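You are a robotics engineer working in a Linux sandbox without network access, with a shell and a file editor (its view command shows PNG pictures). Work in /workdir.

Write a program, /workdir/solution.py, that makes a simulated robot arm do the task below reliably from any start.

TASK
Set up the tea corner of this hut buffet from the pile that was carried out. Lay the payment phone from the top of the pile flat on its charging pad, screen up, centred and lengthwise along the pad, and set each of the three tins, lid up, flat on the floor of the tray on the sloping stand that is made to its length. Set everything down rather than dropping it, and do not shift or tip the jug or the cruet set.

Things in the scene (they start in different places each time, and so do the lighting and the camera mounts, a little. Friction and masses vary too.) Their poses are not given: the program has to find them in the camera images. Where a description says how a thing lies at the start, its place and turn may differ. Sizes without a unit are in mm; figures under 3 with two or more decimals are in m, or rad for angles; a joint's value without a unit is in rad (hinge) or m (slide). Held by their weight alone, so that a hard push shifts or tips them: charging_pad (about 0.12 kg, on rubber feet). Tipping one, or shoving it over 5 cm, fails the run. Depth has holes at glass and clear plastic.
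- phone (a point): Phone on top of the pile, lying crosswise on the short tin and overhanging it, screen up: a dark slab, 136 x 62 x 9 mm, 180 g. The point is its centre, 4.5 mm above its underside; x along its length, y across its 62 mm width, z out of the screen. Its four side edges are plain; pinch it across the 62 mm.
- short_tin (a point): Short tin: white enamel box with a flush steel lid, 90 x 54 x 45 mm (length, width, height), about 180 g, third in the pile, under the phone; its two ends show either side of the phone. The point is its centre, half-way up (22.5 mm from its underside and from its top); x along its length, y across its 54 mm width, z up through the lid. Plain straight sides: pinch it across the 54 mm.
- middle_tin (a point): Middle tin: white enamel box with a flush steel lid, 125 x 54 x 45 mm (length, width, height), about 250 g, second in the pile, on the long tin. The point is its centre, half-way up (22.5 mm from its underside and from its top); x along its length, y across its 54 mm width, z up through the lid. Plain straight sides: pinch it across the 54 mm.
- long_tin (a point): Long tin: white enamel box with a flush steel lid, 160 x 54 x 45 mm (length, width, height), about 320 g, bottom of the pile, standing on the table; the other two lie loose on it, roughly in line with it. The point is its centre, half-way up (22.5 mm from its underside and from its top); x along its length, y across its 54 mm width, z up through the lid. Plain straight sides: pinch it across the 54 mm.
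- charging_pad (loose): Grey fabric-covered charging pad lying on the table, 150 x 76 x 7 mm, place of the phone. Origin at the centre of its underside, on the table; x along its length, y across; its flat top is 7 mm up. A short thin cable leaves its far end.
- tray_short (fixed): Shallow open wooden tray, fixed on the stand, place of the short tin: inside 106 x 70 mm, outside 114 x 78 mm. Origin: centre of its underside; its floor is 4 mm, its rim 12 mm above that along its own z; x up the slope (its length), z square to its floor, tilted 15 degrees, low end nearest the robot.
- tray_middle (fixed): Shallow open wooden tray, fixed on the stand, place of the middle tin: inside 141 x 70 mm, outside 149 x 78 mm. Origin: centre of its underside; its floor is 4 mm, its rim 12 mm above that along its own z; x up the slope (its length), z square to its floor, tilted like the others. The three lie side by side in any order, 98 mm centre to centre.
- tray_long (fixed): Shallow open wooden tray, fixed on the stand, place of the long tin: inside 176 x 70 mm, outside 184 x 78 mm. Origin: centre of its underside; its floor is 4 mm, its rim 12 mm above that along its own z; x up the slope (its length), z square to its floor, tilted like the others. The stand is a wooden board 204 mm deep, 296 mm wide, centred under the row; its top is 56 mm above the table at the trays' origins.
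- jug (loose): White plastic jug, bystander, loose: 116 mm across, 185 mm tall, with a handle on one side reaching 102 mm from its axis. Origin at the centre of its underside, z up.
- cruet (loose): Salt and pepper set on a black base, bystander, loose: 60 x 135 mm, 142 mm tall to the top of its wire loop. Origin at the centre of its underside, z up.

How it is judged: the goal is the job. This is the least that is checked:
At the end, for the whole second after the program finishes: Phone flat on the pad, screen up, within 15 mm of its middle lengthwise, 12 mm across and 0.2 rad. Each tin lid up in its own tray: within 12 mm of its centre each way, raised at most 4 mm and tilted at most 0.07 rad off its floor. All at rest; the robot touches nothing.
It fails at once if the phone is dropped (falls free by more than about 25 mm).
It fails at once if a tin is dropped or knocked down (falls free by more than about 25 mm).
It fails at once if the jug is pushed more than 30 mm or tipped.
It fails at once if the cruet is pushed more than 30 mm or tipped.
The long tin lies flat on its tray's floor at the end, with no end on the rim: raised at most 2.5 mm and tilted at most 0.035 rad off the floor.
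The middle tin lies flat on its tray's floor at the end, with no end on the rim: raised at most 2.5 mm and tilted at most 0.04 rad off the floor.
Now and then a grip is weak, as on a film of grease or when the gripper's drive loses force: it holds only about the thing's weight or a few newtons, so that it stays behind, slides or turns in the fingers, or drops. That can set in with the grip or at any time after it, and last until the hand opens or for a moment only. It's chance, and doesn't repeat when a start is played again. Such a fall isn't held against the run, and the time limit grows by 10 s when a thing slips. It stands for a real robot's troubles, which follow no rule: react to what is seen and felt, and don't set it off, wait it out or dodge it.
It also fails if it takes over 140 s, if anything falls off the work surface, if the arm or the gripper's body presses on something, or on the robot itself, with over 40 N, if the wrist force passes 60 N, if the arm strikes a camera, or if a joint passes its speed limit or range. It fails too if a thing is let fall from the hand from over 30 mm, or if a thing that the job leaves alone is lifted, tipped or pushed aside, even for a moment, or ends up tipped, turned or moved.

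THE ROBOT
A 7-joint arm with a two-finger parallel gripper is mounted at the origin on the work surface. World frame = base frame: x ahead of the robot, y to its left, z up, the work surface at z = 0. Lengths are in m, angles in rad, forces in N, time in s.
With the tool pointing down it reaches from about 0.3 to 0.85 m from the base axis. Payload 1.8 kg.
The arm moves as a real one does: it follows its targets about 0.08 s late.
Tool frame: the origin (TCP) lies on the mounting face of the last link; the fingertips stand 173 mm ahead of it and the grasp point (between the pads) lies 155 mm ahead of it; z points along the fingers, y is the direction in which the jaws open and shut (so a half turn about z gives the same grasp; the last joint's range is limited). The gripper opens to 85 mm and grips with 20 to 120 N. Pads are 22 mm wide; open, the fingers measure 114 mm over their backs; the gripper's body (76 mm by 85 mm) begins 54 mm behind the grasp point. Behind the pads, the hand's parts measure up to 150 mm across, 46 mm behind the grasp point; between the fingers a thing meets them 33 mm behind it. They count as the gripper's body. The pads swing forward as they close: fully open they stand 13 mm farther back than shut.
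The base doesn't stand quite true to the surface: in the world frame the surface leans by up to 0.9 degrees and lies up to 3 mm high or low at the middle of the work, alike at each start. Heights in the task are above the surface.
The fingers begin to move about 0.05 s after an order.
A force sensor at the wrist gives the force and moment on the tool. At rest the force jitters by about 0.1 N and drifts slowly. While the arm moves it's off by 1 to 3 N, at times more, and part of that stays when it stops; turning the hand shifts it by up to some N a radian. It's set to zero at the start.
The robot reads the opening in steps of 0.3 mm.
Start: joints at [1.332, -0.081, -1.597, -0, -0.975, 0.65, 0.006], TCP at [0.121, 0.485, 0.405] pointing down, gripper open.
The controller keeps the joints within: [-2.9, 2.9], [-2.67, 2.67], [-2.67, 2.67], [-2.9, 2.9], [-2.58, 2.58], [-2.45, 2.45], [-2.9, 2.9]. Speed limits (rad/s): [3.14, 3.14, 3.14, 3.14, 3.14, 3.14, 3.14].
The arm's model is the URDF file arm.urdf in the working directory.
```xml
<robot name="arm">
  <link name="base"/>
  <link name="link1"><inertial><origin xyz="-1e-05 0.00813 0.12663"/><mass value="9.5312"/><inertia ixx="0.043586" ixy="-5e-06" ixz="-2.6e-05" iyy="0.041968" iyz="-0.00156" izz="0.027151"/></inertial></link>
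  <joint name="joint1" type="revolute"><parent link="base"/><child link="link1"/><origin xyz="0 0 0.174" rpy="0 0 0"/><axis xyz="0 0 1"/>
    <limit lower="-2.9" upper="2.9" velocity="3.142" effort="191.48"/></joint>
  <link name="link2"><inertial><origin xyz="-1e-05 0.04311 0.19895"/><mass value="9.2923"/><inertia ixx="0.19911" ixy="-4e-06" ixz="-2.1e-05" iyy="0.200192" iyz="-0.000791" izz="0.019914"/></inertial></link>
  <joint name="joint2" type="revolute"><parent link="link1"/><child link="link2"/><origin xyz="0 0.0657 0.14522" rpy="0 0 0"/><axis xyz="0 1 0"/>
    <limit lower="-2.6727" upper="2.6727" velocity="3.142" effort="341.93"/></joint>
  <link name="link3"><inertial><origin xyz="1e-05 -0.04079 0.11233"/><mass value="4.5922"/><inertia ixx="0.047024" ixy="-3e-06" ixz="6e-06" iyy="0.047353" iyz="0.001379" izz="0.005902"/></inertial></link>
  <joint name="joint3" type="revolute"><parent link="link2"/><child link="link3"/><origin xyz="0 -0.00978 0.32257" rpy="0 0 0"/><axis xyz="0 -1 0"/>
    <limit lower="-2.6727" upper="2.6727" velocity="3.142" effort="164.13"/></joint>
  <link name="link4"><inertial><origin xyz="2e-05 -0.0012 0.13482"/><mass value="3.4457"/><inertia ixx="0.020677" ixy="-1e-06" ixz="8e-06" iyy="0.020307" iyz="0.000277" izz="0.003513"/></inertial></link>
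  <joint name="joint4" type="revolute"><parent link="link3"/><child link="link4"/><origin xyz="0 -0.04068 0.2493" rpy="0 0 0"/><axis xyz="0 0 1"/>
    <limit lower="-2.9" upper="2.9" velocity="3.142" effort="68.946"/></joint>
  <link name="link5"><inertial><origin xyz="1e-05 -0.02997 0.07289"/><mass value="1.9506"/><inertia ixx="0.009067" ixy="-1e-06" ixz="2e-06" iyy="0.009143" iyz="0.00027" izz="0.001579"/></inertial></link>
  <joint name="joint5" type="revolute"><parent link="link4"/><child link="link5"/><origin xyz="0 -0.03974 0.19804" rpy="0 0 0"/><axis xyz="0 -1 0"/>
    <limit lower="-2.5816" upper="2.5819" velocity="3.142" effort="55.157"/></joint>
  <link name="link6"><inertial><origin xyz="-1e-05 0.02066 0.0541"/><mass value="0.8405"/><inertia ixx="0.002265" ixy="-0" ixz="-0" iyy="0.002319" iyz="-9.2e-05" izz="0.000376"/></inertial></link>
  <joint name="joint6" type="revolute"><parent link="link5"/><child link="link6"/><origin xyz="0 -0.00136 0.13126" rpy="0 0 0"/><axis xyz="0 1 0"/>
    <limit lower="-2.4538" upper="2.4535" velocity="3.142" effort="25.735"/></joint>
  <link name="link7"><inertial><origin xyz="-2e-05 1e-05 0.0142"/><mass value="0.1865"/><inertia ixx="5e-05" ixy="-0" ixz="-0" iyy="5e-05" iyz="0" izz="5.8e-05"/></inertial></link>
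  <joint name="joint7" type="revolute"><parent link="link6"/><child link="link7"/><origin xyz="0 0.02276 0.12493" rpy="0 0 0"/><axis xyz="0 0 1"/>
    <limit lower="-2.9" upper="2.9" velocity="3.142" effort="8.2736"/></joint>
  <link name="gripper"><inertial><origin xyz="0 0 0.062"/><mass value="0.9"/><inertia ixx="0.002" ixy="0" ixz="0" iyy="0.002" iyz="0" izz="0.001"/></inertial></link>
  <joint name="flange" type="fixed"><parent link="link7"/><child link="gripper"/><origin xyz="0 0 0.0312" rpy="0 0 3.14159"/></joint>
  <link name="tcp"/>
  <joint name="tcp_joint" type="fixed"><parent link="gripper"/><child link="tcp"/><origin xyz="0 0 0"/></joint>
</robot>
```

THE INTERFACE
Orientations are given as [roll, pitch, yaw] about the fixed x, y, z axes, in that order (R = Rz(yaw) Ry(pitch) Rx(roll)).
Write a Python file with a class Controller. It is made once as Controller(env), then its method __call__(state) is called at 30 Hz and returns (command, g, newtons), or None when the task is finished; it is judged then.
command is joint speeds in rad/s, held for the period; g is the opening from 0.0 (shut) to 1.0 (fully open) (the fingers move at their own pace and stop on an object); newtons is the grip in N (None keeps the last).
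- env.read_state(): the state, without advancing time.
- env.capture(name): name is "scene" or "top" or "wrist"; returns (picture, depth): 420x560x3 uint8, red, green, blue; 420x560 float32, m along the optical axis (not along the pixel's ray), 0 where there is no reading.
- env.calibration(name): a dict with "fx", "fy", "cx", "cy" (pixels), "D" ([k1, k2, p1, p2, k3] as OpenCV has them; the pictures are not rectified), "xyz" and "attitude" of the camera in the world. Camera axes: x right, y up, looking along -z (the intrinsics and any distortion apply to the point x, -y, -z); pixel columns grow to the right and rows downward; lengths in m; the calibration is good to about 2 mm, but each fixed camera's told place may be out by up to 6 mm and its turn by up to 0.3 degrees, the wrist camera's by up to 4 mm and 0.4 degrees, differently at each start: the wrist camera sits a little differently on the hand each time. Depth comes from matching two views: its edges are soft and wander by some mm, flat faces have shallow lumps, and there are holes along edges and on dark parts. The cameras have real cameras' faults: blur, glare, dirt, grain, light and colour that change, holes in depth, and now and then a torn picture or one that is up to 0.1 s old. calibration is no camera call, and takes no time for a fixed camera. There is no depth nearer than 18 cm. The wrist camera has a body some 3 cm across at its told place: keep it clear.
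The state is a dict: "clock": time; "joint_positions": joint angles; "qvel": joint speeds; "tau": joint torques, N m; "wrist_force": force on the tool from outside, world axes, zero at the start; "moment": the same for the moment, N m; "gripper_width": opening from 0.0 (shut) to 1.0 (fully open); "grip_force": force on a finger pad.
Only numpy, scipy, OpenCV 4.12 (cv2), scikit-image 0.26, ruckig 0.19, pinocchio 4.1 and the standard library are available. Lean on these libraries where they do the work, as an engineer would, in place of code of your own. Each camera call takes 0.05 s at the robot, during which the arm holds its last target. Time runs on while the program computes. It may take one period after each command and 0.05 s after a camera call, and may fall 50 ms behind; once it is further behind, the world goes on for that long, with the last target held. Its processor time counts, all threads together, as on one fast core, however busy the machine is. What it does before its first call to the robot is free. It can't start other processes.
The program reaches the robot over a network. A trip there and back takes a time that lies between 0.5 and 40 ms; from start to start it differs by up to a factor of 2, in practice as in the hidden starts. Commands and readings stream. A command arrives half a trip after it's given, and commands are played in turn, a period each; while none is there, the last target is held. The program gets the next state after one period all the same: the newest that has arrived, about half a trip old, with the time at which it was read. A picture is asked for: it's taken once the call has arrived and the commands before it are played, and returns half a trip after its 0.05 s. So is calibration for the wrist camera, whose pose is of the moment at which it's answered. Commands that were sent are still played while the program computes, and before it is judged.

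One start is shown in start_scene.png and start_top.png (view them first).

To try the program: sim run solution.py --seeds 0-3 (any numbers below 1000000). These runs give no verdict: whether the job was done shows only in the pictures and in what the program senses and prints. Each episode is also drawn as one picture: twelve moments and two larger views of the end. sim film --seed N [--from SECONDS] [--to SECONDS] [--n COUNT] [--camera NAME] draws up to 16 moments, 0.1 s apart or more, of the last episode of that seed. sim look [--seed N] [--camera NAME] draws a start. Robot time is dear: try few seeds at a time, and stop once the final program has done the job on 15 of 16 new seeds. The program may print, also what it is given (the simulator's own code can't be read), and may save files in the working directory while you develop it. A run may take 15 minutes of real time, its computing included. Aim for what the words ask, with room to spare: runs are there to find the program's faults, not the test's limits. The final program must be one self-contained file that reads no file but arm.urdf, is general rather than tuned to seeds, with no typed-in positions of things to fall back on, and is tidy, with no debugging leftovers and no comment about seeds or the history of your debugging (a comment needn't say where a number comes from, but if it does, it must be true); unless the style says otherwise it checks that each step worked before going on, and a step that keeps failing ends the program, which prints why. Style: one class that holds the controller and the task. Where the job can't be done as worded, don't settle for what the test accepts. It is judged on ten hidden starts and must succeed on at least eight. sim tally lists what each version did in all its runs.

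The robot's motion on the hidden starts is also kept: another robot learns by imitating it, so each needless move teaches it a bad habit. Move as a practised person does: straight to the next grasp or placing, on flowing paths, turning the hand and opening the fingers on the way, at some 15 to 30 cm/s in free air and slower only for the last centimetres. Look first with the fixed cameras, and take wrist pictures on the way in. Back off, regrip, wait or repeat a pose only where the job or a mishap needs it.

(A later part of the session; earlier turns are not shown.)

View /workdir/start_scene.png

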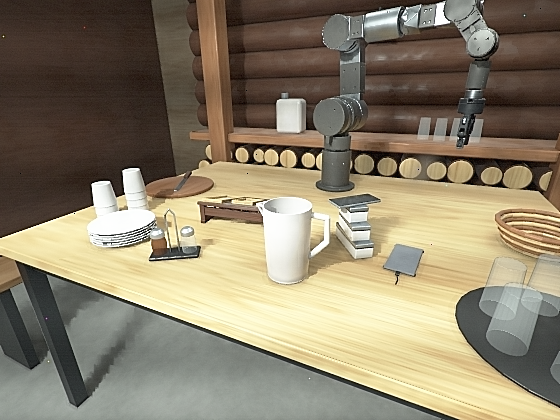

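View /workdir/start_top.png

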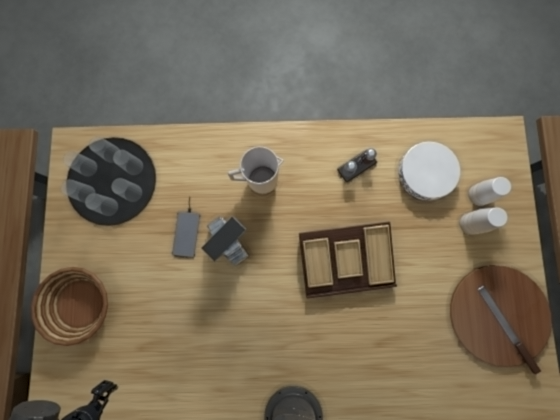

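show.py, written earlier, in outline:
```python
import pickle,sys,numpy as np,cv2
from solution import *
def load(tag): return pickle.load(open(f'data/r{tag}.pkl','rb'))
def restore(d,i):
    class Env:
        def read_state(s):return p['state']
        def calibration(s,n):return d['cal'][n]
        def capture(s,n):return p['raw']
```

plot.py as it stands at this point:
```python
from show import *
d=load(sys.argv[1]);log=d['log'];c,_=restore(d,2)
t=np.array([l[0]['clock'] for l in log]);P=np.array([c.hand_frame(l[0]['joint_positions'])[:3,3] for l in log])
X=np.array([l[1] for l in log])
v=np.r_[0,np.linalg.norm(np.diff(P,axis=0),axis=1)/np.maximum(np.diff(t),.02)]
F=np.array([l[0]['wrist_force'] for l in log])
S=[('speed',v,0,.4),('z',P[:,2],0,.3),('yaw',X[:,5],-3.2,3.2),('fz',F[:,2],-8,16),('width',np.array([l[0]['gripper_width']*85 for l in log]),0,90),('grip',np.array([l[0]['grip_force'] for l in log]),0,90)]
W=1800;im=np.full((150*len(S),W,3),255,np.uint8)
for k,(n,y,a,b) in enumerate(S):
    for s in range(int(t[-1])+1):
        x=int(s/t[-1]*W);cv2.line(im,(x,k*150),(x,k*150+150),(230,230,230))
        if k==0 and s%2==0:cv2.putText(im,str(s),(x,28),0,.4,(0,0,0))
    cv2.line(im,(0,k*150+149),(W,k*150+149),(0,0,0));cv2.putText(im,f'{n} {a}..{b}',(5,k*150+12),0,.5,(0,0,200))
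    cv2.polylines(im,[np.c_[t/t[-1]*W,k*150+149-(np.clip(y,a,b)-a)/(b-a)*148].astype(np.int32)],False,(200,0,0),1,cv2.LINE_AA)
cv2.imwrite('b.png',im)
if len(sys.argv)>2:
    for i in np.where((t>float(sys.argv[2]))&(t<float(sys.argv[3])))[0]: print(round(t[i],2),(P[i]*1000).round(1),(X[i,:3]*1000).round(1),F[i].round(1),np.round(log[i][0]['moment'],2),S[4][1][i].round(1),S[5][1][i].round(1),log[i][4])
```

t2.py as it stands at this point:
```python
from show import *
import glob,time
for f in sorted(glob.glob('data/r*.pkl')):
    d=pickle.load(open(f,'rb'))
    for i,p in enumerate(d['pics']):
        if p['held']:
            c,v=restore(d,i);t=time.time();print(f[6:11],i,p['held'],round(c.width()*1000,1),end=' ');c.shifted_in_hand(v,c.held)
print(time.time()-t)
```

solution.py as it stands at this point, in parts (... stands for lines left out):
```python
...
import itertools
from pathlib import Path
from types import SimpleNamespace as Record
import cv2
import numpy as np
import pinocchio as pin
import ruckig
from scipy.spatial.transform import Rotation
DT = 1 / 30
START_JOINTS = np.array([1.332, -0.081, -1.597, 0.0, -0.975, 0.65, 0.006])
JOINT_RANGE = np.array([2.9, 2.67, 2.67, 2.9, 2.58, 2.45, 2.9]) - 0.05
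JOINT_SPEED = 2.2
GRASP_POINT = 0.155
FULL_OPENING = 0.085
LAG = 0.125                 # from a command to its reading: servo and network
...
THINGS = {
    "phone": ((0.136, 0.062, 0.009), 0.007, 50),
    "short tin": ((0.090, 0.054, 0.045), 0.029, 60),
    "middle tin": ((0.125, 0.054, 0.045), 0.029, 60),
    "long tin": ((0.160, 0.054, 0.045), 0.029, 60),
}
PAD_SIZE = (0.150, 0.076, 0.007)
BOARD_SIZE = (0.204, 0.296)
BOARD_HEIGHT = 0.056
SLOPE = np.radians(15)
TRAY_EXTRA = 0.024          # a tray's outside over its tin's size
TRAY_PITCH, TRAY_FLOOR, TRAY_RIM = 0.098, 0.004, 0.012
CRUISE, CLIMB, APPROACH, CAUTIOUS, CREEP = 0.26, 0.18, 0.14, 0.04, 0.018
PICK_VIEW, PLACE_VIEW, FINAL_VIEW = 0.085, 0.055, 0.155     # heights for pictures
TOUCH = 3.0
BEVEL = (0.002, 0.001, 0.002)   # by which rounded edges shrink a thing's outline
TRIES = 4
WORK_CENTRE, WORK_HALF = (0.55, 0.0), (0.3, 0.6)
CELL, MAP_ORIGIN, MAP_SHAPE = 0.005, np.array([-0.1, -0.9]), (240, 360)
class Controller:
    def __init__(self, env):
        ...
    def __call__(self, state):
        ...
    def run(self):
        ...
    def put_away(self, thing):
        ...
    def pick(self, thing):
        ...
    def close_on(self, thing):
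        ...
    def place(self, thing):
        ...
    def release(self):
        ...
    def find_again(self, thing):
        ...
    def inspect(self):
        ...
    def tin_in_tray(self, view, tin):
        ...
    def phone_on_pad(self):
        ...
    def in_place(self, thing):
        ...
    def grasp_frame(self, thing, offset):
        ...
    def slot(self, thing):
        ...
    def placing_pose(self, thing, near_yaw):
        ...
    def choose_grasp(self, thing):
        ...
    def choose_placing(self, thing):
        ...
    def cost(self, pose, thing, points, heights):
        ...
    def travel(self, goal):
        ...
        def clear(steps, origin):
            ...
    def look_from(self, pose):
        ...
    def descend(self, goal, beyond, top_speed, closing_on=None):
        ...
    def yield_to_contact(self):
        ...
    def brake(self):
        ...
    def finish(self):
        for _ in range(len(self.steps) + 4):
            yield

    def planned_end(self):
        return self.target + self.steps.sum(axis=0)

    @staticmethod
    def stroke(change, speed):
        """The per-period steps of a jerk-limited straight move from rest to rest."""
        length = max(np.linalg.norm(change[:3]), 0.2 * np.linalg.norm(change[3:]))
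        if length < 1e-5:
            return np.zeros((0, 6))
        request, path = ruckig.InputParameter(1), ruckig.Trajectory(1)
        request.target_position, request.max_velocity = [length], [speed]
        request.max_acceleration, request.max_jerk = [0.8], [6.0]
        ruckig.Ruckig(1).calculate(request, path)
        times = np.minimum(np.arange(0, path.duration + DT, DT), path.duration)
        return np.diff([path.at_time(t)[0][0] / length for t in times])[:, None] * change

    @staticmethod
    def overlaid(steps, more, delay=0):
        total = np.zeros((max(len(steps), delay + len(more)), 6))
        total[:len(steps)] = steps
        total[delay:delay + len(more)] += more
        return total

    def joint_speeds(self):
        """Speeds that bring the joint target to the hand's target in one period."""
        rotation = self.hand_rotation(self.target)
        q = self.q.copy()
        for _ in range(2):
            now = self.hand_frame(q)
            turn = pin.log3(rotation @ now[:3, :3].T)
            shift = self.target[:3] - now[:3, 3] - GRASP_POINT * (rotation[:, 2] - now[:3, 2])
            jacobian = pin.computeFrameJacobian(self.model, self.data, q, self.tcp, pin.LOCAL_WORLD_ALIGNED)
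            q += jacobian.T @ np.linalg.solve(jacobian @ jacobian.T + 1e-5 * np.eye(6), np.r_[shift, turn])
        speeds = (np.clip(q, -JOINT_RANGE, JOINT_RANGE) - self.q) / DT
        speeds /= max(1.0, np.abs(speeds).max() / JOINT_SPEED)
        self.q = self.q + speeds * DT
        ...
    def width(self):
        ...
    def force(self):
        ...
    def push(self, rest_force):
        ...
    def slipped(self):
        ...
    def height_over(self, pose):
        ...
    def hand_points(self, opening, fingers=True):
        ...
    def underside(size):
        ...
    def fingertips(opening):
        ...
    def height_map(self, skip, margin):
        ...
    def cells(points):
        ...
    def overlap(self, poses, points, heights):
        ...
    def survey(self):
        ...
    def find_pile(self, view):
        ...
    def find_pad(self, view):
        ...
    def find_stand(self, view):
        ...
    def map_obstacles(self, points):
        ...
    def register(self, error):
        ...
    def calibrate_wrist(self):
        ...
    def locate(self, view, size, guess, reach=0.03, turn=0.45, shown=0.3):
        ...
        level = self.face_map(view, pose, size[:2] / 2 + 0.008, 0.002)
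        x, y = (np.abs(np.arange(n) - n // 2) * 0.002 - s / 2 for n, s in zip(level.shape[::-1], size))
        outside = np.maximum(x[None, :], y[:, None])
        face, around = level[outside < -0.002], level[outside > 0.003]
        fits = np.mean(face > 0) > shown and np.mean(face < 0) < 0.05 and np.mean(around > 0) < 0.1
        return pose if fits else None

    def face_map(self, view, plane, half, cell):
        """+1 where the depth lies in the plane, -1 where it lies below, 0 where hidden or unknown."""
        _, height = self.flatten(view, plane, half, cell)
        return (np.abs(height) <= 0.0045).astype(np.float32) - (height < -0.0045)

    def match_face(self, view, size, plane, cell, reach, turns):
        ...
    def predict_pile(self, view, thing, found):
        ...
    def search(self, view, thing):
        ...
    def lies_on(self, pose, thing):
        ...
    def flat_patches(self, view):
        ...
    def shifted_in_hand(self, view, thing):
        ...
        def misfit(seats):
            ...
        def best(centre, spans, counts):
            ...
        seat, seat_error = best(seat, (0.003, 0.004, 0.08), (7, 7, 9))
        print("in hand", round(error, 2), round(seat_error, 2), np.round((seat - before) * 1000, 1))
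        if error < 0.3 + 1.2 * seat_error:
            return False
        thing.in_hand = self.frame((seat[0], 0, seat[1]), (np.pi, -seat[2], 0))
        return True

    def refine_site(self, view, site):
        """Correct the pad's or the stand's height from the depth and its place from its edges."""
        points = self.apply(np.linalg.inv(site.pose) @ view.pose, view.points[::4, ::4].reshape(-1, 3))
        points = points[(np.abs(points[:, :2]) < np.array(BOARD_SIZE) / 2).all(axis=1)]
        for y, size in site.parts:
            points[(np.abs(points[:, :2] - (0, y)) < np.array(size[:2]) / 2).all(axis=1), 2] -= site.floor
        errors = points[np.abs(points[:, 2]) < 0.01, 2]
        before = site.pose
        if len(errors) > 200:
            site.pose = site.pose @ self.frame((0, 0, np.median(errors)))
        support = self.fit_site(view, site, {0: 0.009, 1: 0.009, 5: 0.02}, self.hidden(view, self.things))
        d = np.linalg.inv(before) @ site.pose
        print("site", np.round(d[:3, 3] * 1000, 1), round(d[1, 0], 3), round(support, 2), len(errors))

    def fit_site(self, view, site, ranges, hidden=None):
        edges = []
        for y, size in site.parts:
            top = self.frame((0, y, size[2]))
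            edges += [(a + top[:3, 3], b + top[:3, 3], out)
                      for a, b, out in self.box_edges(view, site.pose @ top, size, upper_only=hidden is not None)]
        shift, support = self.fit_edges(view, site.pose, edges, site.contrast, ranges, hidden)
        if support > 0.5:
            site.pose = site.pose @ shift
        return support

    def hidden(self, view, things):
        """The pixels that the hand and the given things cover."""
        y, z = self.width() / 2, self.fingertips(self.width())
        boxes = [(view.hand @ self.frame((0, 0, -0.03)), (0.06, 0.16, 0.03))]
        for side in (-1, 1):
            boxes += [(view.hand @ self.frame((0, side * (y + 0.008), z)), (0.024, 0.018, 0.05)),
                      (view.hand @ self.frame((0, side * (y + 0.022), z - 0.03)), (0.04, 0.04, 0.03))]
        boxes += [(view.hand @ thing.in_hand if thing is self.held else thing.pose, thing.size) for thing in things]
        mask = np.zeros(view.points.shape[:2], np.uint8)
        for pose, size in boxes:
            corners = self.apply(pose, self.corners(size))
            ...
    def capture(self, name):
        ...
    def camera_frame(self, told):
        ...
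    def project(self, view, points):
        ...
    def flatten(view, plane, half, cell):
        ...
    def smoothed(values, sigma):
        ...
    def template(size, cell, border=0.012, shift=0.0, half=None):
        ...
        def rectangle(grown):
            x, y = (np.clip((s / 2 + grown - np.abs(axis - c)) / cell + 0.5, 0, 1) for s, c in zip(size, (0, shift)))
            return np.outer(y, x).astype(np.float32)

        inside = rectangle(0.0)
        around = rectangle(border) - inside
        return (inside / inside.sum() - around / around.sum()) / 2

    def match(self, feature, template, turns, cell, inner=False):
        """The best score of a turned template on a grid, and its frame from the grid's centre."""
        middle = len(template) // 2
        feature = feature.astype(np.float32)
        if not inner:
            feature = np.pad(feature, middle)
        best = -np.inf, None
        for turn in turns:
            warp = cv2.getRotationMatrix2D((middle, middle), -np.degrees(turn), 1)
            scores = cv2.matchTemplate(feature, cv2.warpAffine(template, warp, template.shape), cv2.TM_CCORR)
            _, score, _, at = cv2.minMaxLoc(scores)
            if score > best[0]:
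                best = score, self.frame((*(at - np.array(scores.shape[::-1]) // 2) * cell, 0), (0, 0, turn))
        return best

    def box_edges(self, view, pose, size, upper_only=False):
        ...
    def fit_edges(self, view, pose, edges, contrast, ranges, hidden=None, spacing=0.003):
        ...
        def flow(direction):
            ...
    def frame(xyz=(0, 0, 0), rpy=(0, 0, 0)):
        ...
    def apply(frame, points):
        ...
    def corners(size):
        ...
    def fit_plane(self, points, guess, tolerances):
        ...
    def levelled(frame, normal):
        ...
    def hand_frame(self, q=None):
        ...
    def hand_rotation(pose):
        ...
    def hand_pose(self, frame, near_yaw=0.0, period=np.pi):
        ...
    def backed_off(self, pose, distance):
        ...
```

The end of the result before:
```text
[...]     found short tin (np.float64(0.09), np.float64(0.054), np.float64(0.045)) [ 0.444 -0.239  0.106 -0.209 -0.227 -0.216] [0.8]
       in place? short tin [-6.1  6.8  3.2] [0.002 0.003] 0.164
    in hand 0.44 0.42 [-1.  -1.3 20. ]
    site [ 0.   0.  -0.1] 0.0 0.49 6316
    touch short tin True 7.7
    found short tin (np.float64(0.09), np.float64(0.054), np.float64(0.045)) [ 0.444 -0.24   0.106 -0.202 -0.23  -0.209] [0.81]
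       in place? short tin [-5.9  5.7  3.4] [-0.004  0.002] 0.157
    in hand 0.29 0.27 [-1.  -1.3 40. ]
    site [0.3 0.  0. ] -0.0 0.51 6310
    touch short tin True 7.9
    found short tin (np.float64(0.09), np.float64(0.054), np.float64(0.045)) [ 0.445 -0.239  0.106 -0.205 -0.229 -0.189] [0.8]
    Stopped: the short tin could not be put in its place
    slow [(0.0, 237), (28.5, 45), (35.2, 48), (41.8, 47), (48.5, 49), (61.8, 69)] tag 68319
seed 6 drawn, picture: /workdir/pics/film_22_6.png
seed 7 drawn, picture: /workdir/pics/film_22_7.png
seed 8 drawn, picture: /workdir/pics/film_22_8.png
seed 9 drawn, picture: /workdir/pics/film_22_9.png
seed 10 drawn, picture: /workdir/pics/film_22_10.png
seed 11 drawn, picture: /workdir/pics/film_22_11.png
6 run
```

```bash
cd /workdir; python show.py 68319 1 2 3 5 6 8; cp a.png c.png; python show.py 53406 2 3 4 6 10 11 12 13;  cat > slip.py <<'E'
from show import *
for tag in sys.argv[1:]:
    d=load(tag);log=d['log'];c,_=restore(d,2)
    for i in range(1,len(log)):
        if log[i-1][4] and not log[i][4] and log[i][3]!=0 and log[i][0]['grip_force']<30:
            j=i-1
            while log[j][4]:j-=1
            print(tag,log[i-1][4],'held',round(log[i][0]['clock']-log[j][0]['clock'],2))
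            for l in log[max(j-1,i-30):i+2:2]:
                s=l[0];print('  ',round(s['clock'],2),(c.hand_frame(s['joint_positions'])[:3,3]*1000).round(0),np.round(s['wrist_force'],1),round(s['gripper_width']*85,1),round(s['grip_force'],1))
E
python slip.py 55009 52860 53406; python plot.py 53406 2.2 4.2
```

View /workdir/c.png

View /workdir/a.png

```text
55009 long tin held 0.57
   30.68 [515. 279.  33.] [-0.6 -0.5  0.1] 60.1 0.0
   30.74 [516. 279.  34.] [-1.2 -1.8 -1.1] 52.9 69.0
   30.81 [516. 280.  33.] [ 0.1 -0.5 -1.6] 52.9 69.0
   30.88 [516. 279.  33.] [-0.5 -0.8  0.4] 52.9 69.3
   30.94 [516. 279.  33.] [-0.1 -1.2  2.5] 52.9 69.3
   31.01 [515. 279.  33.] [ 1.1 -0.1 -4.5] 52.9 68.3
   31.07 [511. 277.  37.] [-1.4 -1.3 -5. ] 53.2 41.7
   31.14 [510. 276.  45.] [-1.  -0.9 -3.7] 53.2 33.8
   31.21 [512. 277.  56.] [-1.1  0.4 -1.3] 53.2 18.2
   31.27 [515. 273.  66.] [ 0.7  0.1 -0.2] 47.7 0.0
52860 long tin held 0.53
   28.95 [452. 458.  34.] [ 0.6 -0.4  2.8] 58.8 1.7
   29.02 [452. 458.  35.] [ 1.1 -1.7 -0.1] 52.9 67.2
   29.08 [452. 459.  35.] [ 1.   0.2 -0.5] 52.9 67.6
   29.15 [452. 458.  35.] [ 0.1 -1.   1.6] 52.9 67.7
   29.22 [452. 458.  35.] [ 1.  -1.4  3.3] 52.9 68.0
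   29.28 [451. 457.  35.] [ 1.8 -0.1 -2.7] 53.5 14.9
   29.35 [448. 454.  40.] [ 0.4 -0.7 -3.1] 53.5 10.0
   29.42 [447. 453.  50.] [ 0.4 -0.8 -1.2] 53.5 6.8
   29.48 [448. 453.  65.] [ 0.5 -0.3  0.3] 51.6 0.0
   29.55 [451. 451.  80.] [2.2 1.5 1.1] 41.5 0.0
53406 long tin held 0.6
   31.89 [494. 433.  35.] [ 1.9 -0.7  1.4] 58.8 0.5
   31.96 [495. 433.  35.] [ 1.3 -0.8 -0.4] 52.9 68.3
   32.02 [495. 434.  35.] [ 2.4  1.2 -1.1] 52.9 68.6
   32.09 [494. 434.  35.] [-0.1  1.3  8.1] 52.9 69.8
   32.16 [494. 434.  35.] [0.3 0.8 2.3] 52.9 68.8
   32.23 [493. 433.  35.] [ 1.3  1.8 -5.3] 52.9 67.9
   32.29 [490. 430.  40.] [-0.3 -0.1 -5.5] 52.9 48.7
   32.36 [489. 429.  51.] [-0.6 -0.7 -5.1] 53.2 42.6
   32.42 [493. 432.  67.] [ 0.7  1.  -2.4] 52.9 29.7
   32.49 [495. 434.  84.] [0.9 1.9 0.7] 48.6 0.0
   32.56 [496. 435.  97.] [0.9 0.5 0.6] 38.5 0.0
2.21 [477.5 414.4 247. ] [482.2 416.9 247.4] [ 1.  -1.5  0.3] [-0.01 -0.06 -0.04] 84.9 0.0 None
2.24 [478.9 414.2 245.9] [482.2 416.9 246.5] [ 1. -1.  0.] [ 0.   -0.07 -0.03] 84.9 0.0 None
2.28 [479.2 414.  244.8] [482.2 417.  246.1] [ 0.4 -1.4 -0.8] [-0.01 -0.03 -0.03] 84.9 0.0 None
2.31 [479.2 414.1 244.2] [482.2 417.  245.8] [-0.3 -1.5 -0.9] [-0.02  0.01 -0.04] 84.9 0.0 None
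2.34 [479.4 414.6 244.2] [482.3 417.  245.2] [-0.2 -1.3 -0.8] [ 0.01  0.03 -0.04] 84.9 0.0 None
2.38 [480.  415.3 245. ] [482.3 417.  244.5] [-0.3 -1.6 -0.3] [-0.    0.02 -0.04] 84.9 0.0 None
2.41 [480.9 416.1 245.7] [482.3 417.  243.7] [ 0.3 -0.8  0.3] [ 0.01  0.01 -0.02] 84.9 0.0 None
2.44 [481.6 416.6 245.9] [482.3 417.  243. ] [ 0.4 -0.7  0.8] [ 0.   -0.02 -0.02] 84.9 0.0 None
2.48 [481.9 416.8 245.5] [482.3 417.  241.5] [ 0.5 -1.1  0. ] [-0.01 -0.01 -0.03] 84.9 0.0 None
2.58 [481.9 417.4 244.5] [482.5 417.2 239.2] [ 0.1 -1.  -0. ] [ 0.    0.02 -0.03] 84.9 0.0 None
2.61 [482.2 417.5 244.6] [482.9 417.7 236.1] [-0.  -1.1  0.3] [-0.01  0.02 -0.03] 84.9 0.0 None
2.64 [482.5 417.7 244.3] [483.6 418.5 232.3] [ 0.  -1.1  0.2] [-0.01  0.01 -0.04] 84.9 0.0 None
2.68 [482.9 418.1 243.5] [484.3 419.3 227.7] [-0.3 -1.1  0.2] [-0.02  0.02 -0.03] 84.9 0.0 None
2.71 [483.4 418.5 241.8] [484.9 420.  223. ] [-0.4 -1.4  0.8] [-0.02  0.04 -0.03] 84.9 0.0 None
2.74 [484.  419.2 239.1] [485.2 420.4 218.4] [-0.3 -0.8  0.2] [-0.    0.04 -0.03] 84.9 0.0 None
2.78 [484.9 419.9 235. ] [485.3 420.5 213.7] [-0.4 -0.4  1. ] [ 0.01  0.01 -0.02] 84.9 0.0 None
2.81 [485.5 420.4 229.7] [485.4 420.6 209. ] [0.5 0.2 0.3] [ 0.01 -0.01 -0.02] 84.9 0.0 None
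2.84 [485.7 420.4 223.5] [485.4 420.6 204.4] [ 0.5 -0.1 -0.2] [ 0.02 -0.02 -0.03] 84.9 0.0 None
2.88 [485.3 420.2 217.1] [485.4 420.6 199.7] [ 0.2 -0.9 -0.1] [ 0.01 -0.   -0.03] 84.9 0.0 None
2.91 [484.8 419.9 211.1] [485.4 420.7 195. ] [-0.  -0.7 -0.7] [-0.01  0.01 -0.05] 84.9 0.0 None
2.94 [484.3 419.7 205.7] [485.4 420.7 190.4] [-0.4 -0.7 -0.9] [-0.01  0.02 -0.03] 84.9 0.0 None
2.98 [484.2 419.7 201. ] [485.5 420.7 185.7] [-0.4 -0.8 -0. ] [-0.01  0.03 -0.02] 84.9 0.0 None
3.01 [484.5 419.8 196.6] [485.5 420.8 181.2] [ 0.1 -0.9 -0.7] [-0.01  0.01 -0.04] 84.9 0.0 None
3.04 [484.9 420.1 192.5] [485.5 420.8 177.3] [-0.1 -0.9 -0.4] [-0.    0.   -0.04] 84.9 0.0 None
3.08 [485.1 420.3 188.3] [485.5 420.8 173.9] [ 0.6 -0.8 -0.4] [-0.    0.01 -0.02] 84.9 0.0 None
3.11 [485.3 420.5 184. ] [485.5 420.8 170.9] [-0.1 -1.2 -0.5] [ 0.01  0.   -0.03] 84.9 0.0 None
3.14 [485.2 420.5 179.7] [485.5 420.9 168.4] [-0.1 -1.7 -0.6] [ 0.01 -0.   -0.03] 84.9 0.0 None
3.18 [485.  420.3 175.6] [485.5 420.9 166.1] [-0.6 -1.4 -0.7] [ 0.01  0.   -0.03] 84.9 0.0 None
3.21 [484.7 420.  171.9] [485.6 420.9 164.2] [-0.1 -1.3 -0.9] [-0.01  0.02 -0.03] 84.9 0.0 None
3.24 [484.6 419.9 168.8] [485.6 420.9 162.6] [-0.6 -1.2 -0.8] [-0.01  0.01 -0.03] 84.9 0.0 None
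3.28 [484.7 419.9 166.4] [485.6 420.9 161.1] [-0.3 -1.  -0.6] [-0.01  0.01 -0.03] 84.9 0.0 None
3.31 [484.9 420.2 164.6] [485.6 420.9 159.9] [-0.1 -0.9 -0.9] [-0.    0.   -0.02] 84.9 0.0 None
3.34 [485.1 420.4 163.2] [485.6 420.9 158.8] [-0.3 -0.9 -0.7] [ 0.    0.01 -0.03] 84.9 0.0 None
3.38 [485.3 420.6 161.9] [485.6 420.9 157.9] [ 0.2 -0.9 -0.3] [-0.01  0.01 -0.03] 84.9 0.0 None
3.41 [485.6 420.7 160.9] [485.6 420.9 157. ] [-0.  -0.8  0.1] [-0.01 -0.02 -0.03] 84.9 0.0 None
3.44 [485.6 420.8 159.8] [485.6 420.9 156.3] [ 0.1 -1.  -0.3] [-0.01  0.   -0.03] 84.9 0.0 None
3.48 [485.6 420.8 158.9] [485.6 420.9 155.7] [ 0.2 -0.8 -0.2] [-0.    0.02 -0.03] 84.9 0.0 None
3.51 [485.7 420.9 158.1] [485.6 421.  155.1] [-0.1 -1.1 -0.4] [-0.    0.01 -0.03] 84.9 0.0 None
3.54 [485.6 420.8 157.3] [485.6 421.  154.5] [ 0.2 -0.7 -0.6] [ 0.    0.02 -0.02] 84.9 0.0 None
3.58 [485.6 420.8 156.6] [485.6 421.  153.9] [ 0.1 -0.8 -0.5] [-0.    0.01 -0.02] 84.9 0.0 None
3.61 [485.7 420.8 156. ] [485.6 421.  153.3] [-0.2 -0.9 -0.3] [-0.01  0.01 -0.03] 84.9 0.0 None
3.64 [485.7 420.8 155.4] [485.6 421.  152.7] [ 0.3 -1.  -0.2] [-0.    0.   -0.03] 84.9 0.0 None
3.68 [485.7 420.8 154.8] [485.6 421.  152.1] [ 0.2 -1.4  0.1] [ 0.    0.01 -0.04] 84.9 0.0 None
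3.71 [485.7 420.9 154.2] [485.6 421.  151.5] [ 0.1 -1.   0.2] [-0.01  0.01 -0.03] 84.9 0.0 None
3.74 [485.7 420.9 153.6] [485.6 421.  151.5] [ 0.4 -1.2  0.1] [-0.    0.01 -0.03] 81.6 0.0 None
3.78 [485.7 420.8 153. ] [485.6 421.  151.5] [-0.1 -1.2  0.3] [-0.    0.01 -0.04] 77.4 0.0 None
3.81 [485.7 420.8 152.3] [485.6 421.  151.5] [ 0.3 -1.1 -0.1] [ 0.    0.01 -0.03] 72.8 0.0 None
3.84 [485.5 420.7 151.7] [485.6 421.  151.5] [-0.2 -1.3 -0. ] [ 0.01  0.01 -0.04] 68.2 0.0 None
3.88 [485.6 420.7 151.3] [485.6 421.  151.5] [ 1.  -0.7 -0.6] [ 0.03 -0.1  -0.02] 63.7 0.0 None
3.91 [485.7 420.8 152.1] [485.6 421.  151.6] [-1.2 -1.7 -1.5] [-0.04  0.14 -0.03] 60.1 57.8 phone
3.94 [486.7 421.5 152.9] [485.6 421.  151.8] [ 1.9  0.1 -0.5] [ 0.08 -0.16 -0.02] 60.1 56.4 phone
3.98 [486.3 421.4 152.4] [485.6 421.  152.5] [ 0.5 -0.7 -0.5] [ 0.01 -0.   -0.04] 60.1 56.4 phone
4.01 [486.1 421.3 151.9] [485.6 421.  153.9] [ 0.2 -0.4 -0.3] [ 0.03  0.01 -0.03] 60.1 56.5 phone
4.04 [486.1 421.1 151.9] [485.6 420.9 156.1] [ 0.9 -0.7  1.8] [ 0.03 -0.03 -0.05] 60.1 56.8 phone
4.08 [486.  421.  151.9] [485.6 420.9 159.2] [-0.1 -1.1  2.2] [-0.08  0.16 -0.04] 60.1 56.8 phone
4.11 [486.  421.  151.9] [485.6 420.9 163.2] [ 0.3 -1.1  1.3] [-0.07  0.05 -0.02] 60.1 56.7 phone
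4.14 [486.  421.  151.9] [485.5 420.9 168. ] [ 1.  -0.5  0.8] [ 0.01 -0.04 -0.03] 60.1 56.6 phone
4.18 [485.5 420.7 152. ] [485.5 420.8 173.5] [ 1.2  0.1 -1.7] [ 0.11 -0.11 -0.03] 60.1 56.4 phone
Traceback (most recent call last):
  File "/workdir/show.py", line 28, in <module>
    for s in (c.pad,c.stand):
              ^^^^^
AttributeError: 'Controller' object has no attribute 'pad'
```

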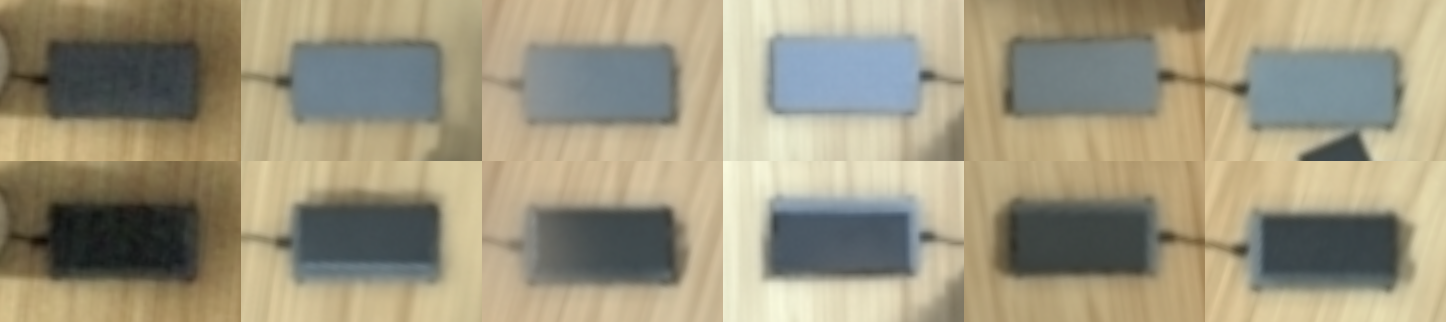

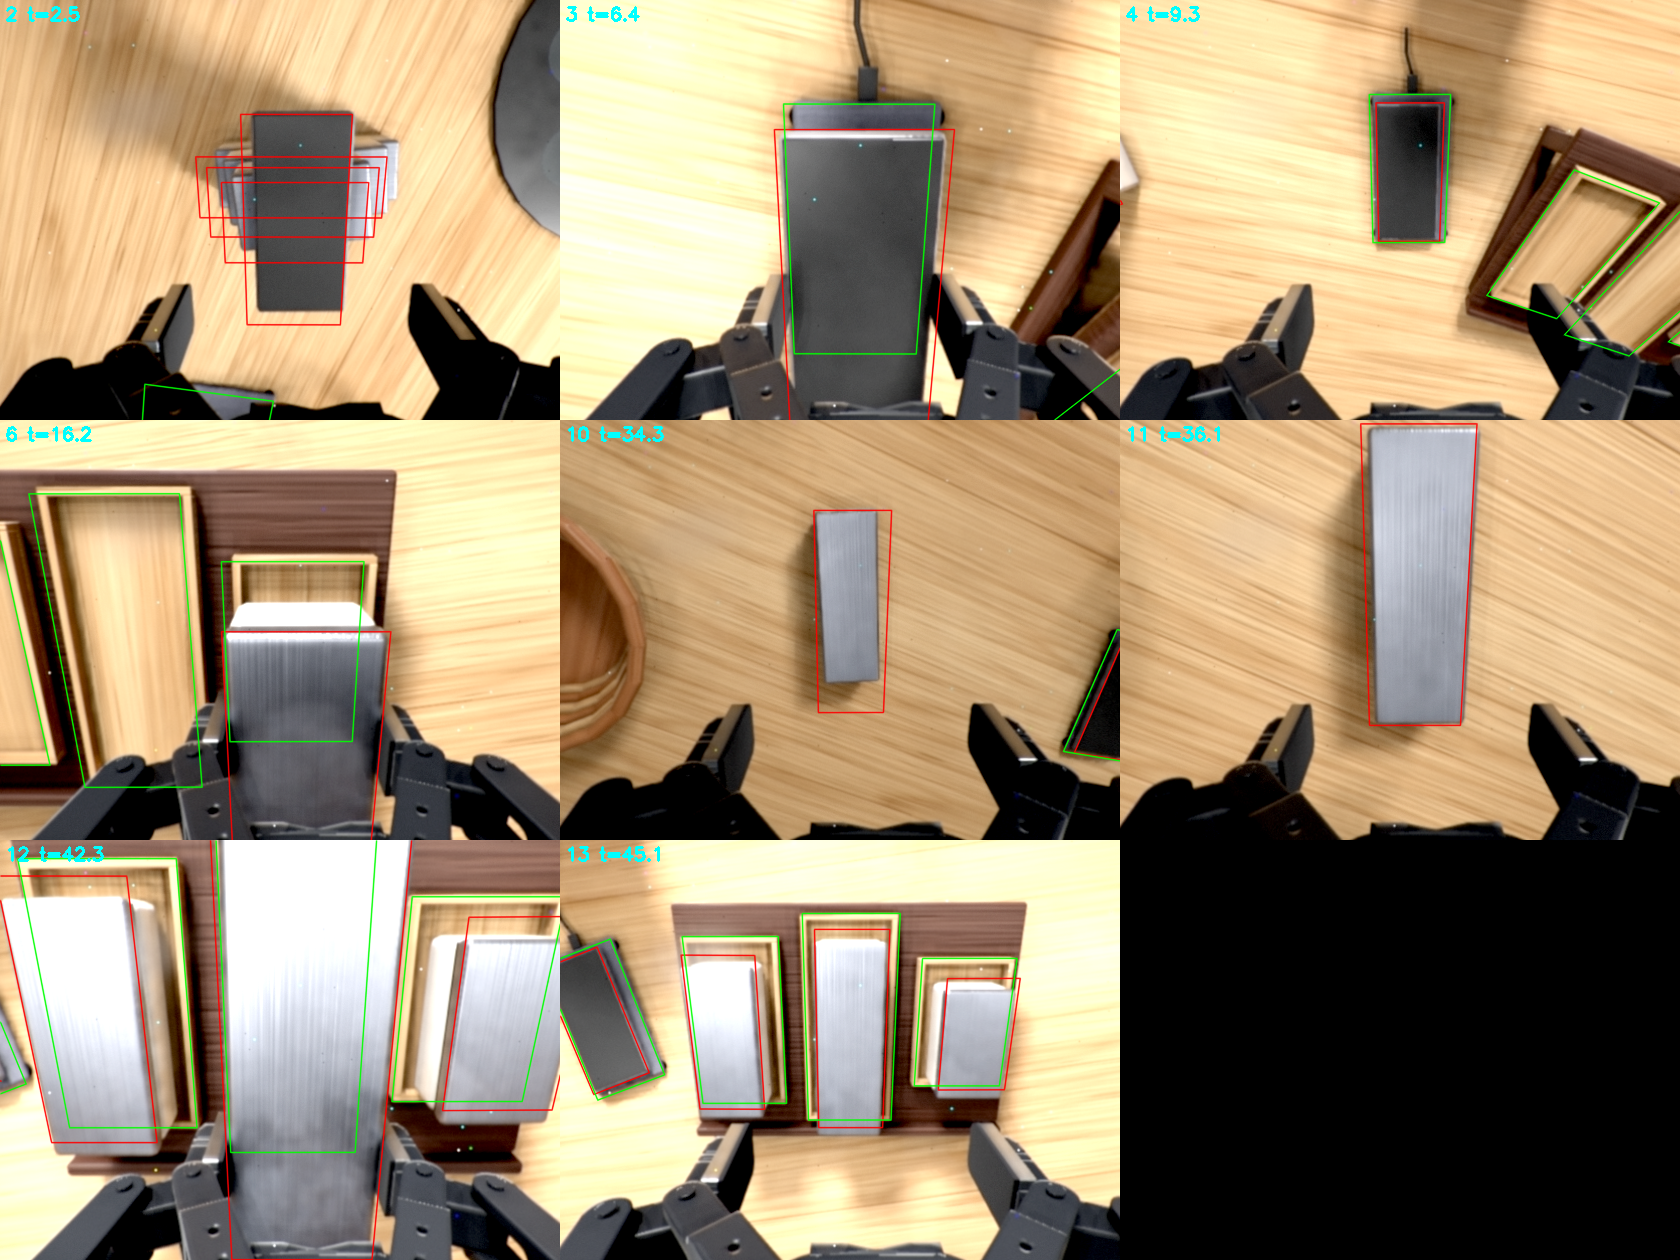

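```bash
cd /workdir; python show.py 68319 2 3 4 5 6 8; python plot.py 53406
```

View /workdir/a.png

View /workdir/b.png

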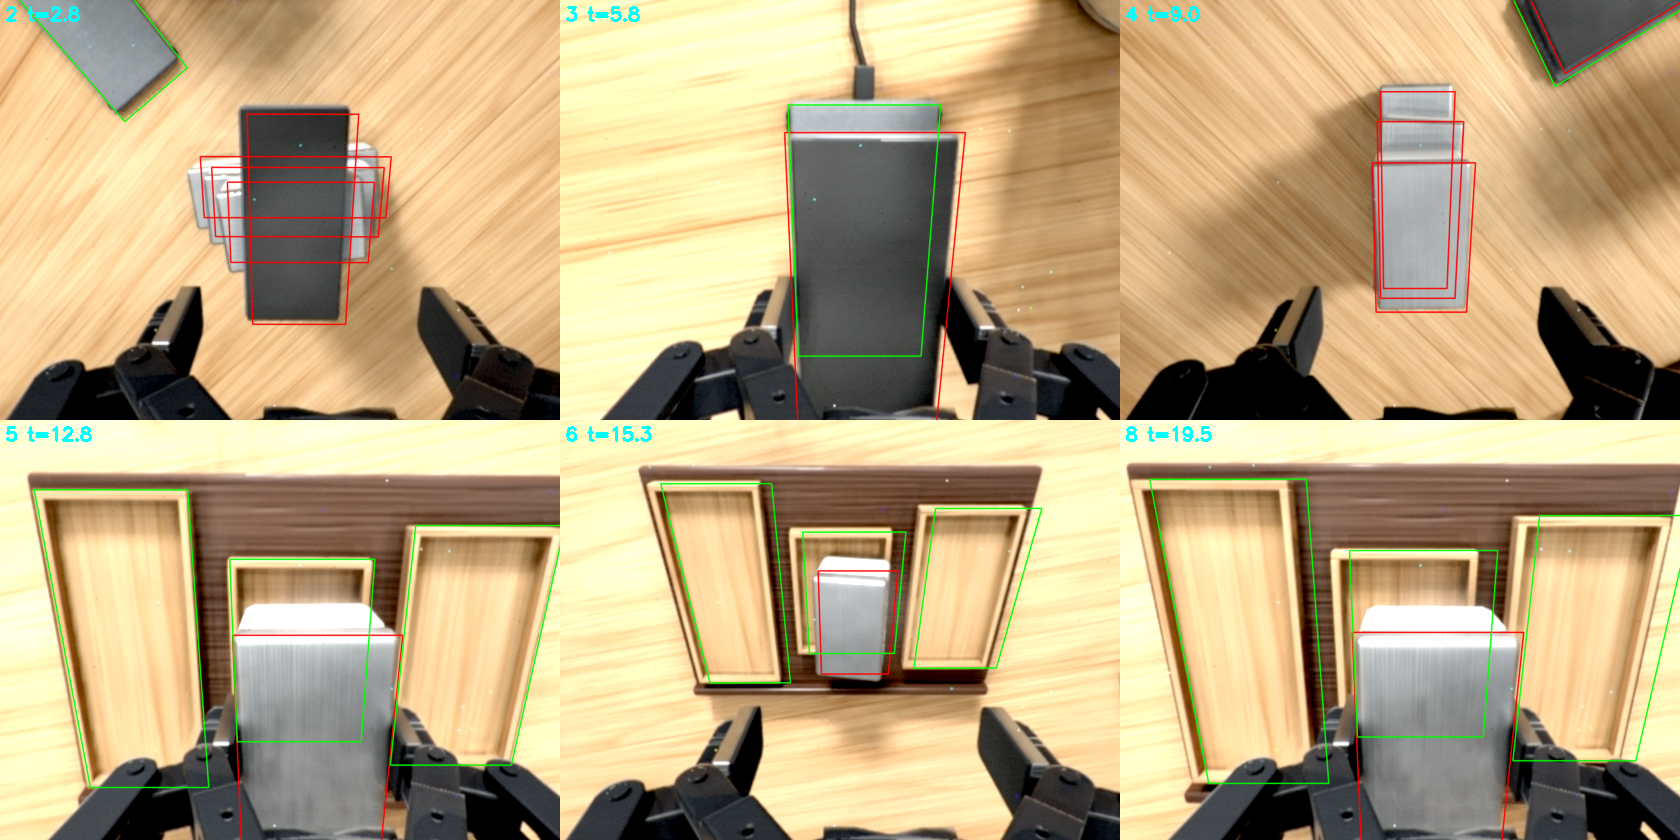

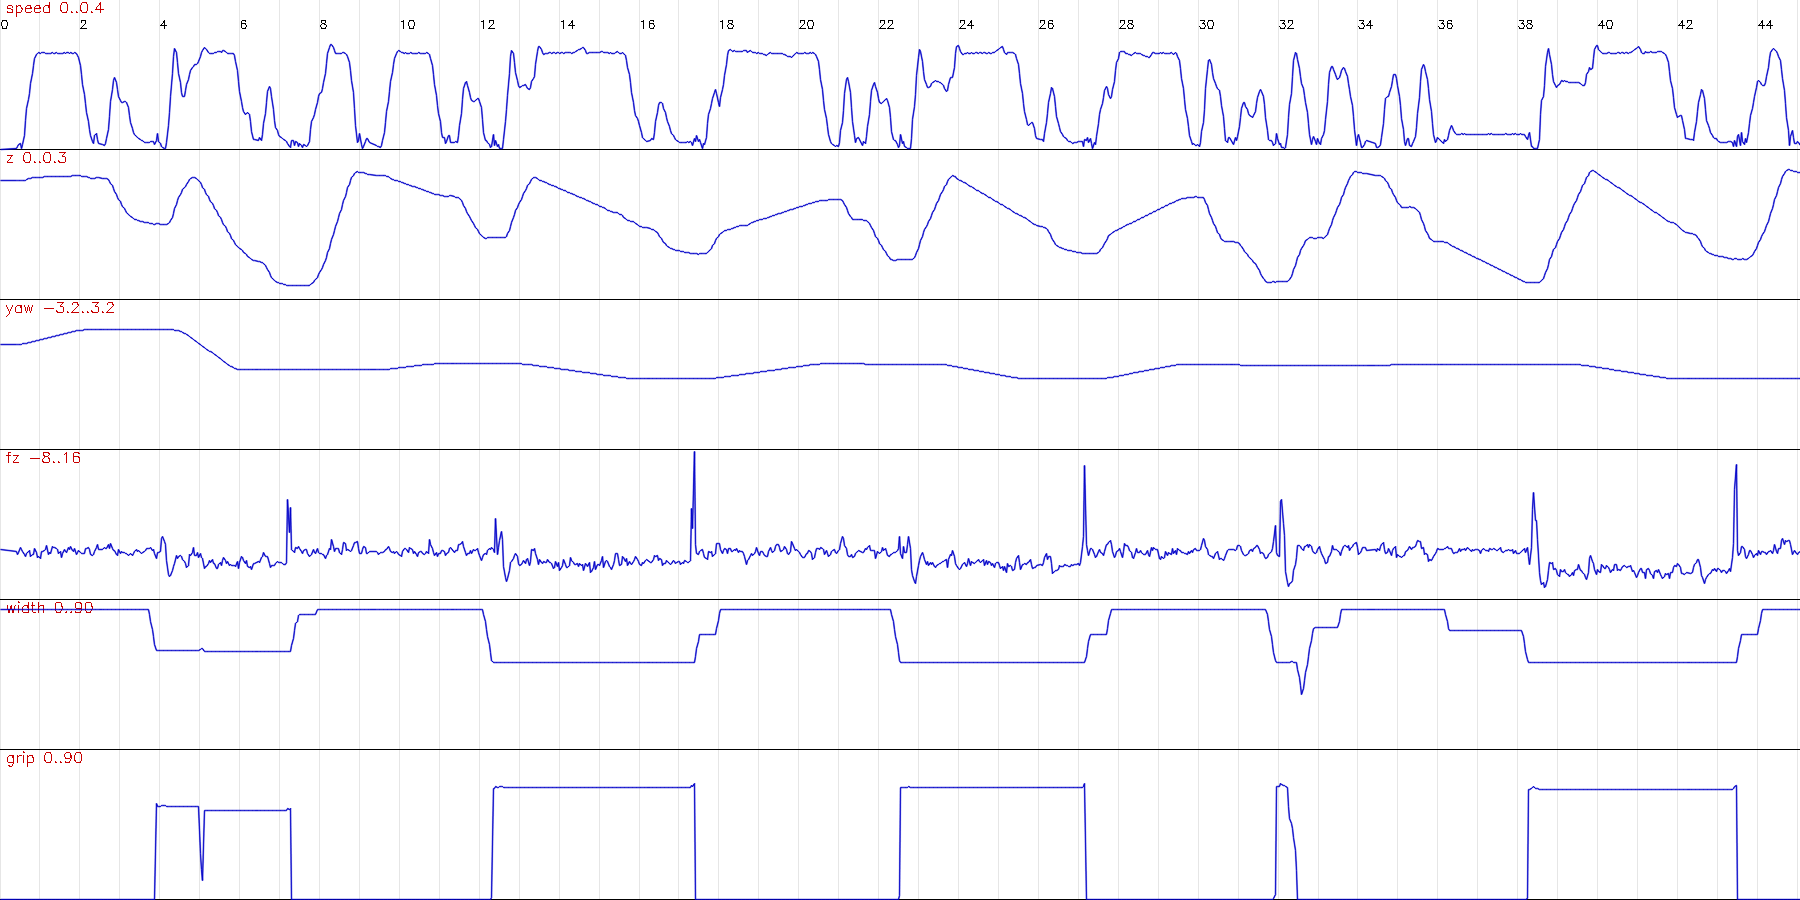

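```bash
cd /workdir; python - <<'E'
exec(open('ed.py').read())
between("    def refine_site","    def fit_site",'''    def refine_site(self, view, site):
        """Correct the pad's or the stand's pose by its relief in the depth, then by its edges in colour."""
        points = self.apply(np.linalg.inv(site.pose) @ view.pose, view.points[::4, ::4].reshape(-1, 3))
        points = points[(np.abs(points[:, :2]) < np.array(BOARD_SIZE) / 2).all(axis=1)]
        for y, size in site.parts:
            points[(np.abs(points[:, :2] - (0, y)) < np.array(size[:2]) / 2).all(axis=1), 2] -= site.floor
        errors = points[np.abs(points[:, 2]) < 0.012, 2]
        if len(errors) < 200:
            return False
        before = site.pose
        pose = site.pose @ self.frame((0, 0, np.median(errors)))
        cell, half = 0.0015, 0.16 if site is self.stand else 0.09
        template = sum(self.template(size, cell, 0.005, y, half) for y, size in site.parts)
        if site is self.stand:
            template = sum(self.rim_template(size, cell, y, half) for y, size in site.parts)
        level = self.face_map(view, pose @ self.frame((0, 0, site.parts[0][1][2])), [half + 0.015] * 2, cell, 0.0035)
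        score, offset = self.match(level, template, (0.0, -0.012, 0.012), cell, inner=True)
        site.pose = pose @ offset
        mid = np.linalg.inv(before) @ site.pose
        support = self.fit_site(view, site, {0: 0.002, 1: 0.002, 5: 0.01}, self.hidden(view, self.things))
        d = np.linalg.inv(before) @ site.pose
        print("site", round(score, 2), np.round(mid[:3, 3] * 1000, 1), round(mid[1, 0], 3), np.round(d[:2, 3] * 1000, 1), round(d[1, 0], 3), round(support, 2))
        return True

    def rim_template(self, size, cell, shift, half):
        outer, inner, beside, within = (self.rectangle(np.add(size[:2], 2 * grown), cell, shift, half)
                                        for grown in (0.0, -0.004, 0.004, -0.008))
        rim = outer - inner
        return (2 * rim - (beside - within)) / rim.sum() / 6

''')
between("    @staticmethod\n    def template(","    def match(",'''    @staticmethod
    def rectangle(size, cell, shift, half):
        """A rectangle, shifted along y, drawn with soft edges on a square grid."""
        axis = np.arange(-round(half / cell), round(half / cell) + 1) * cell
        x, y = (np.clip((s / 2 - np.abs(axis - c)) / cell + 0.5, 0, 1) for s, c in zip(size, (0, shift)))
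        return np.outer(y, x).astype(np.float32)

    def template(self, size, cell, border=0.012, shift=0.0, half=None):
        """A filter for half the difference between a rectangle's mean and that of its border."""
        half = half or np.hypot(*size[:2]) / 2 + 1.5 * border
        inside = self.rectangle(size, cell, shift, half)
        around = self.rectangle(np.add(size, 2 * border), cell, shift, half) - inside
        return (inside / inside.sum() - around / around.sum()) / 2

''')
rep("def face_map(self, view, plane, half, cell):","def face_map(self, view, plane, half, cell, tolerance=0.0045):")
rep("(np.abs(height) <= 0.0045).astype(np.float32) - (height < -0.0045)","(np.abs(height) <= tolerance).astype(np.float32) - (height < -tolerance)")
save()
E
cat > t4.py <<'E'
from show import *
import glob,time
for f in sorted(glob.glob('data/r*.pkl')):
    d=pickle.load(open(f,'rb'))
    for i,p in enumerate(d['pics']):
        if p['held'] and not('68319' in f and i>9):
            c,v=restore(d,i);t=time.time();print(f[6:11],i,p['held'],end=' ');c.refine_site(v,c.held.site)
print(time.time()-t)
E
python t4.py | sort -k3,3 -s
```

```text
0.012340784072875977
42004 9 long tin site 0.21 [-1.5 -0.  -0.4] 0.0 [-0.2 -0.8] -0.001 1.0
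52860 11 long tin site 0.25 [0.  0.  0.4] 0.0 [ 1.2 -1. ] 0.006 1.0
53406 12 long tin site 0.23 [-0.  -0.   1.4] -0.0 [ 0.7 -0.7] 0.004 1.0
55009 12 long tin site 0.28 [0.  0.  0.6] 0.0 [1.3 0.1] 0.006 1.0
56938 9 long tin site 0.28 [ 0.   0.  -0.2] -0.0 [ 1.4 -1.6] 0.009 0.77
57198 9 long tin site 0.18 [-0.  -1.5  0.6] 0.0 [-0.7 -1.3] 0.005 0.96
57716 9 long tin site 0.23 [-1.5 -0.  -0.6] -0.0 [-0.2  0.1] 0.002 0.98
60825 11 long tin site 0.22 [-1.5  1.5 -0.4] 0.0 [-0.8  0.7] -0.004 0.99
71823 9 long tin site 0.19 [-0.  -1.5  0.3] -0.0 [ 0.1 -1.7] 0.003 1.0
73727 9 long tin site 0.18 [-0.   0.   1.7] -0.012 [1.1 1.1] -0.019 1.0
83691 9 long tin site 0.19 [-1.5  1.5 -0.5] -0.0 [-0.6  0.7] -0.003 1.0
42004 7 middle tin site 0.37 [-1.5 -1.5 -0.1] -0.0 [-0.  -0.1] -0.001 0.96
52860 7 middle tin site 0.28 [-1.5  1.5 -1. ] -0.012 [-1.   1.2] -0.013 1.0
53406 8 middle tin site 0.36 [-1.5  1.5 -1.7] 0.0 [-0.8  1. ] -0.006 1.0
55009 8 middle tin site 0.33 [-3.  -0.  -0.4] 0.0 [-1.6 -0.9] -0.002 0.94
56938 7 middle tin site 0.3 [-1.5  3.   0.3] -0.012 [-1.5  1.9] -0.015 0.93
57198 7 middle tin site 0.26 [-1.5  1.5 -0.4] -0.0 [-0.7  0.3] -0.001 1.0
57716 7 middle tin site 0.31 [ 0.  -1.5  1.9] 0.012 [ 0.9 -0.6] 0.013 1.0
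60825 8 middle tin site 0.29 [ 1.5 -1.5  0.9] 0.0 [ 1.9 -0.9] 0.009 1.0
71823 7 middle tin site 0.35 [0.  1.5 0. ] -0.0 [0.5 1. ] 0.0 0.86
73727 7 middle tin site 0.27 [-1.5 -0.  -0.8] -0.0 [ 0.4 -1. ] 0.01 1.0
83691 7 middle tin site 0.32 [-1.5  0.  -0.2] 0.0 [-0.3 -0.1] -0.001 0.97
42004 3 phone site 0.19 [-15.   10.5  -1.1] -0.0 [-15.   10.5] -0.0 0.19
52860 3 phone site 0.18 [ 15.  -13.5  -1.5] -0.0 [ 15.  -13.5] -0.0 0.11
53406 3 phone site 0.21 [15.  -7.5  1.4] 0.012 [15.  -7.5] 0.012 0.11
55009 3 phone site 0.19 [-15.   12.   -0.1] 0.0 [-15.  12.] 0.0 0.08
56938 3 phone site 0.19 [  6.  -10.5  -0.6] 0.012 [  6.  -10.5] 0.012 0.32
57198 3 phone site 0.2 [-15.    9.   -1.1] -0.0 [-15.   9.] -0.0 0.16
57716 3 phone site 0.19 [-15.   10.5  -0.1] 0.0 [-15.   10.5] 0.0 0.08
60825 3 phone site 0.17 [ 15.  -13.5  -0.1] 0.012 [ 15.  -13.5] 0.012 0.14
68319 3 phone site 0.19 [-15.   12.   -0.1] 0.012 [-15.  12.] 0.012 0.08
71823 3 phone site 0.18 [-15.   13.5   0.3] 0.0 [-15.   13.5] 0.0 0.03
73727 3 phone site 0.19 [ 15.  -10.5  -0.8] 0.0 [ 15.  -10.5] 0.0 0.06
83691 3 phone site 0.18 [-15.   10.5   0.8] 0.0 [-15.   10.5] 0.0 0.19
42004 5 short tin site 0.32 [-4.5 -1.5  0.4] 0.0 [-3.5  0.2] -0.005 0.86
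52860 5 short tin site 0.33 [-3.  -3.  -0.4] 0.0 [-2.9 -2.4] -0.006 1.0
53406 6 short tin site 0.37 [ 3.  -7.5  3.5] 0.0 [ 3.5 -6.7] 0.008 1.0
55009 6 short tin site 0.38 [ 0.  -1.5  1.6] 0.0 [ 0.6 -0.4] -0.006 0.96
56938 5 short tin site 0.32 [-1.5 -0.  -0.1] 0.0 [0.  0.8] 0.006 1.0
57198 5 short tin site 0.4 [0.  1.5 2.5] -0.0 [-0.   1.3] -0.003 0.86
57716 5 short tin site 0.33 [ 0.  -3.  -0.6] -0.0 [ 0.9 -3.5] -0.009 1.0
60825 6 short tin site 0.32 [-3.   4.5  0.2] -0.0 [-1.9  3.1] -0.009 1.0
68319 5 short tin site 0.41 [-1.5  1.5  0.5] -0.0 [-0.1  1.2] -0.003 0.79
68319 8 short tin site 0.41 [-1.5 10.5 -0.1] 0.0 [-0.1 10.4] -0.002 0.66
71823 5 short tin site 0.34 [-1.5  0.   0.8] -0.012 [-0.  -0.4] -0.007 1.0
73727 5 short tin site 0.41 [-3.  0.  1.] 0.0 [-2.4 -1.2] 0.001 0.64
83691 5 short tin site 0.31 [-1.5 -4.5 -0.2] 0.0 [-0.9 -3.3] 0.0 1.0
```

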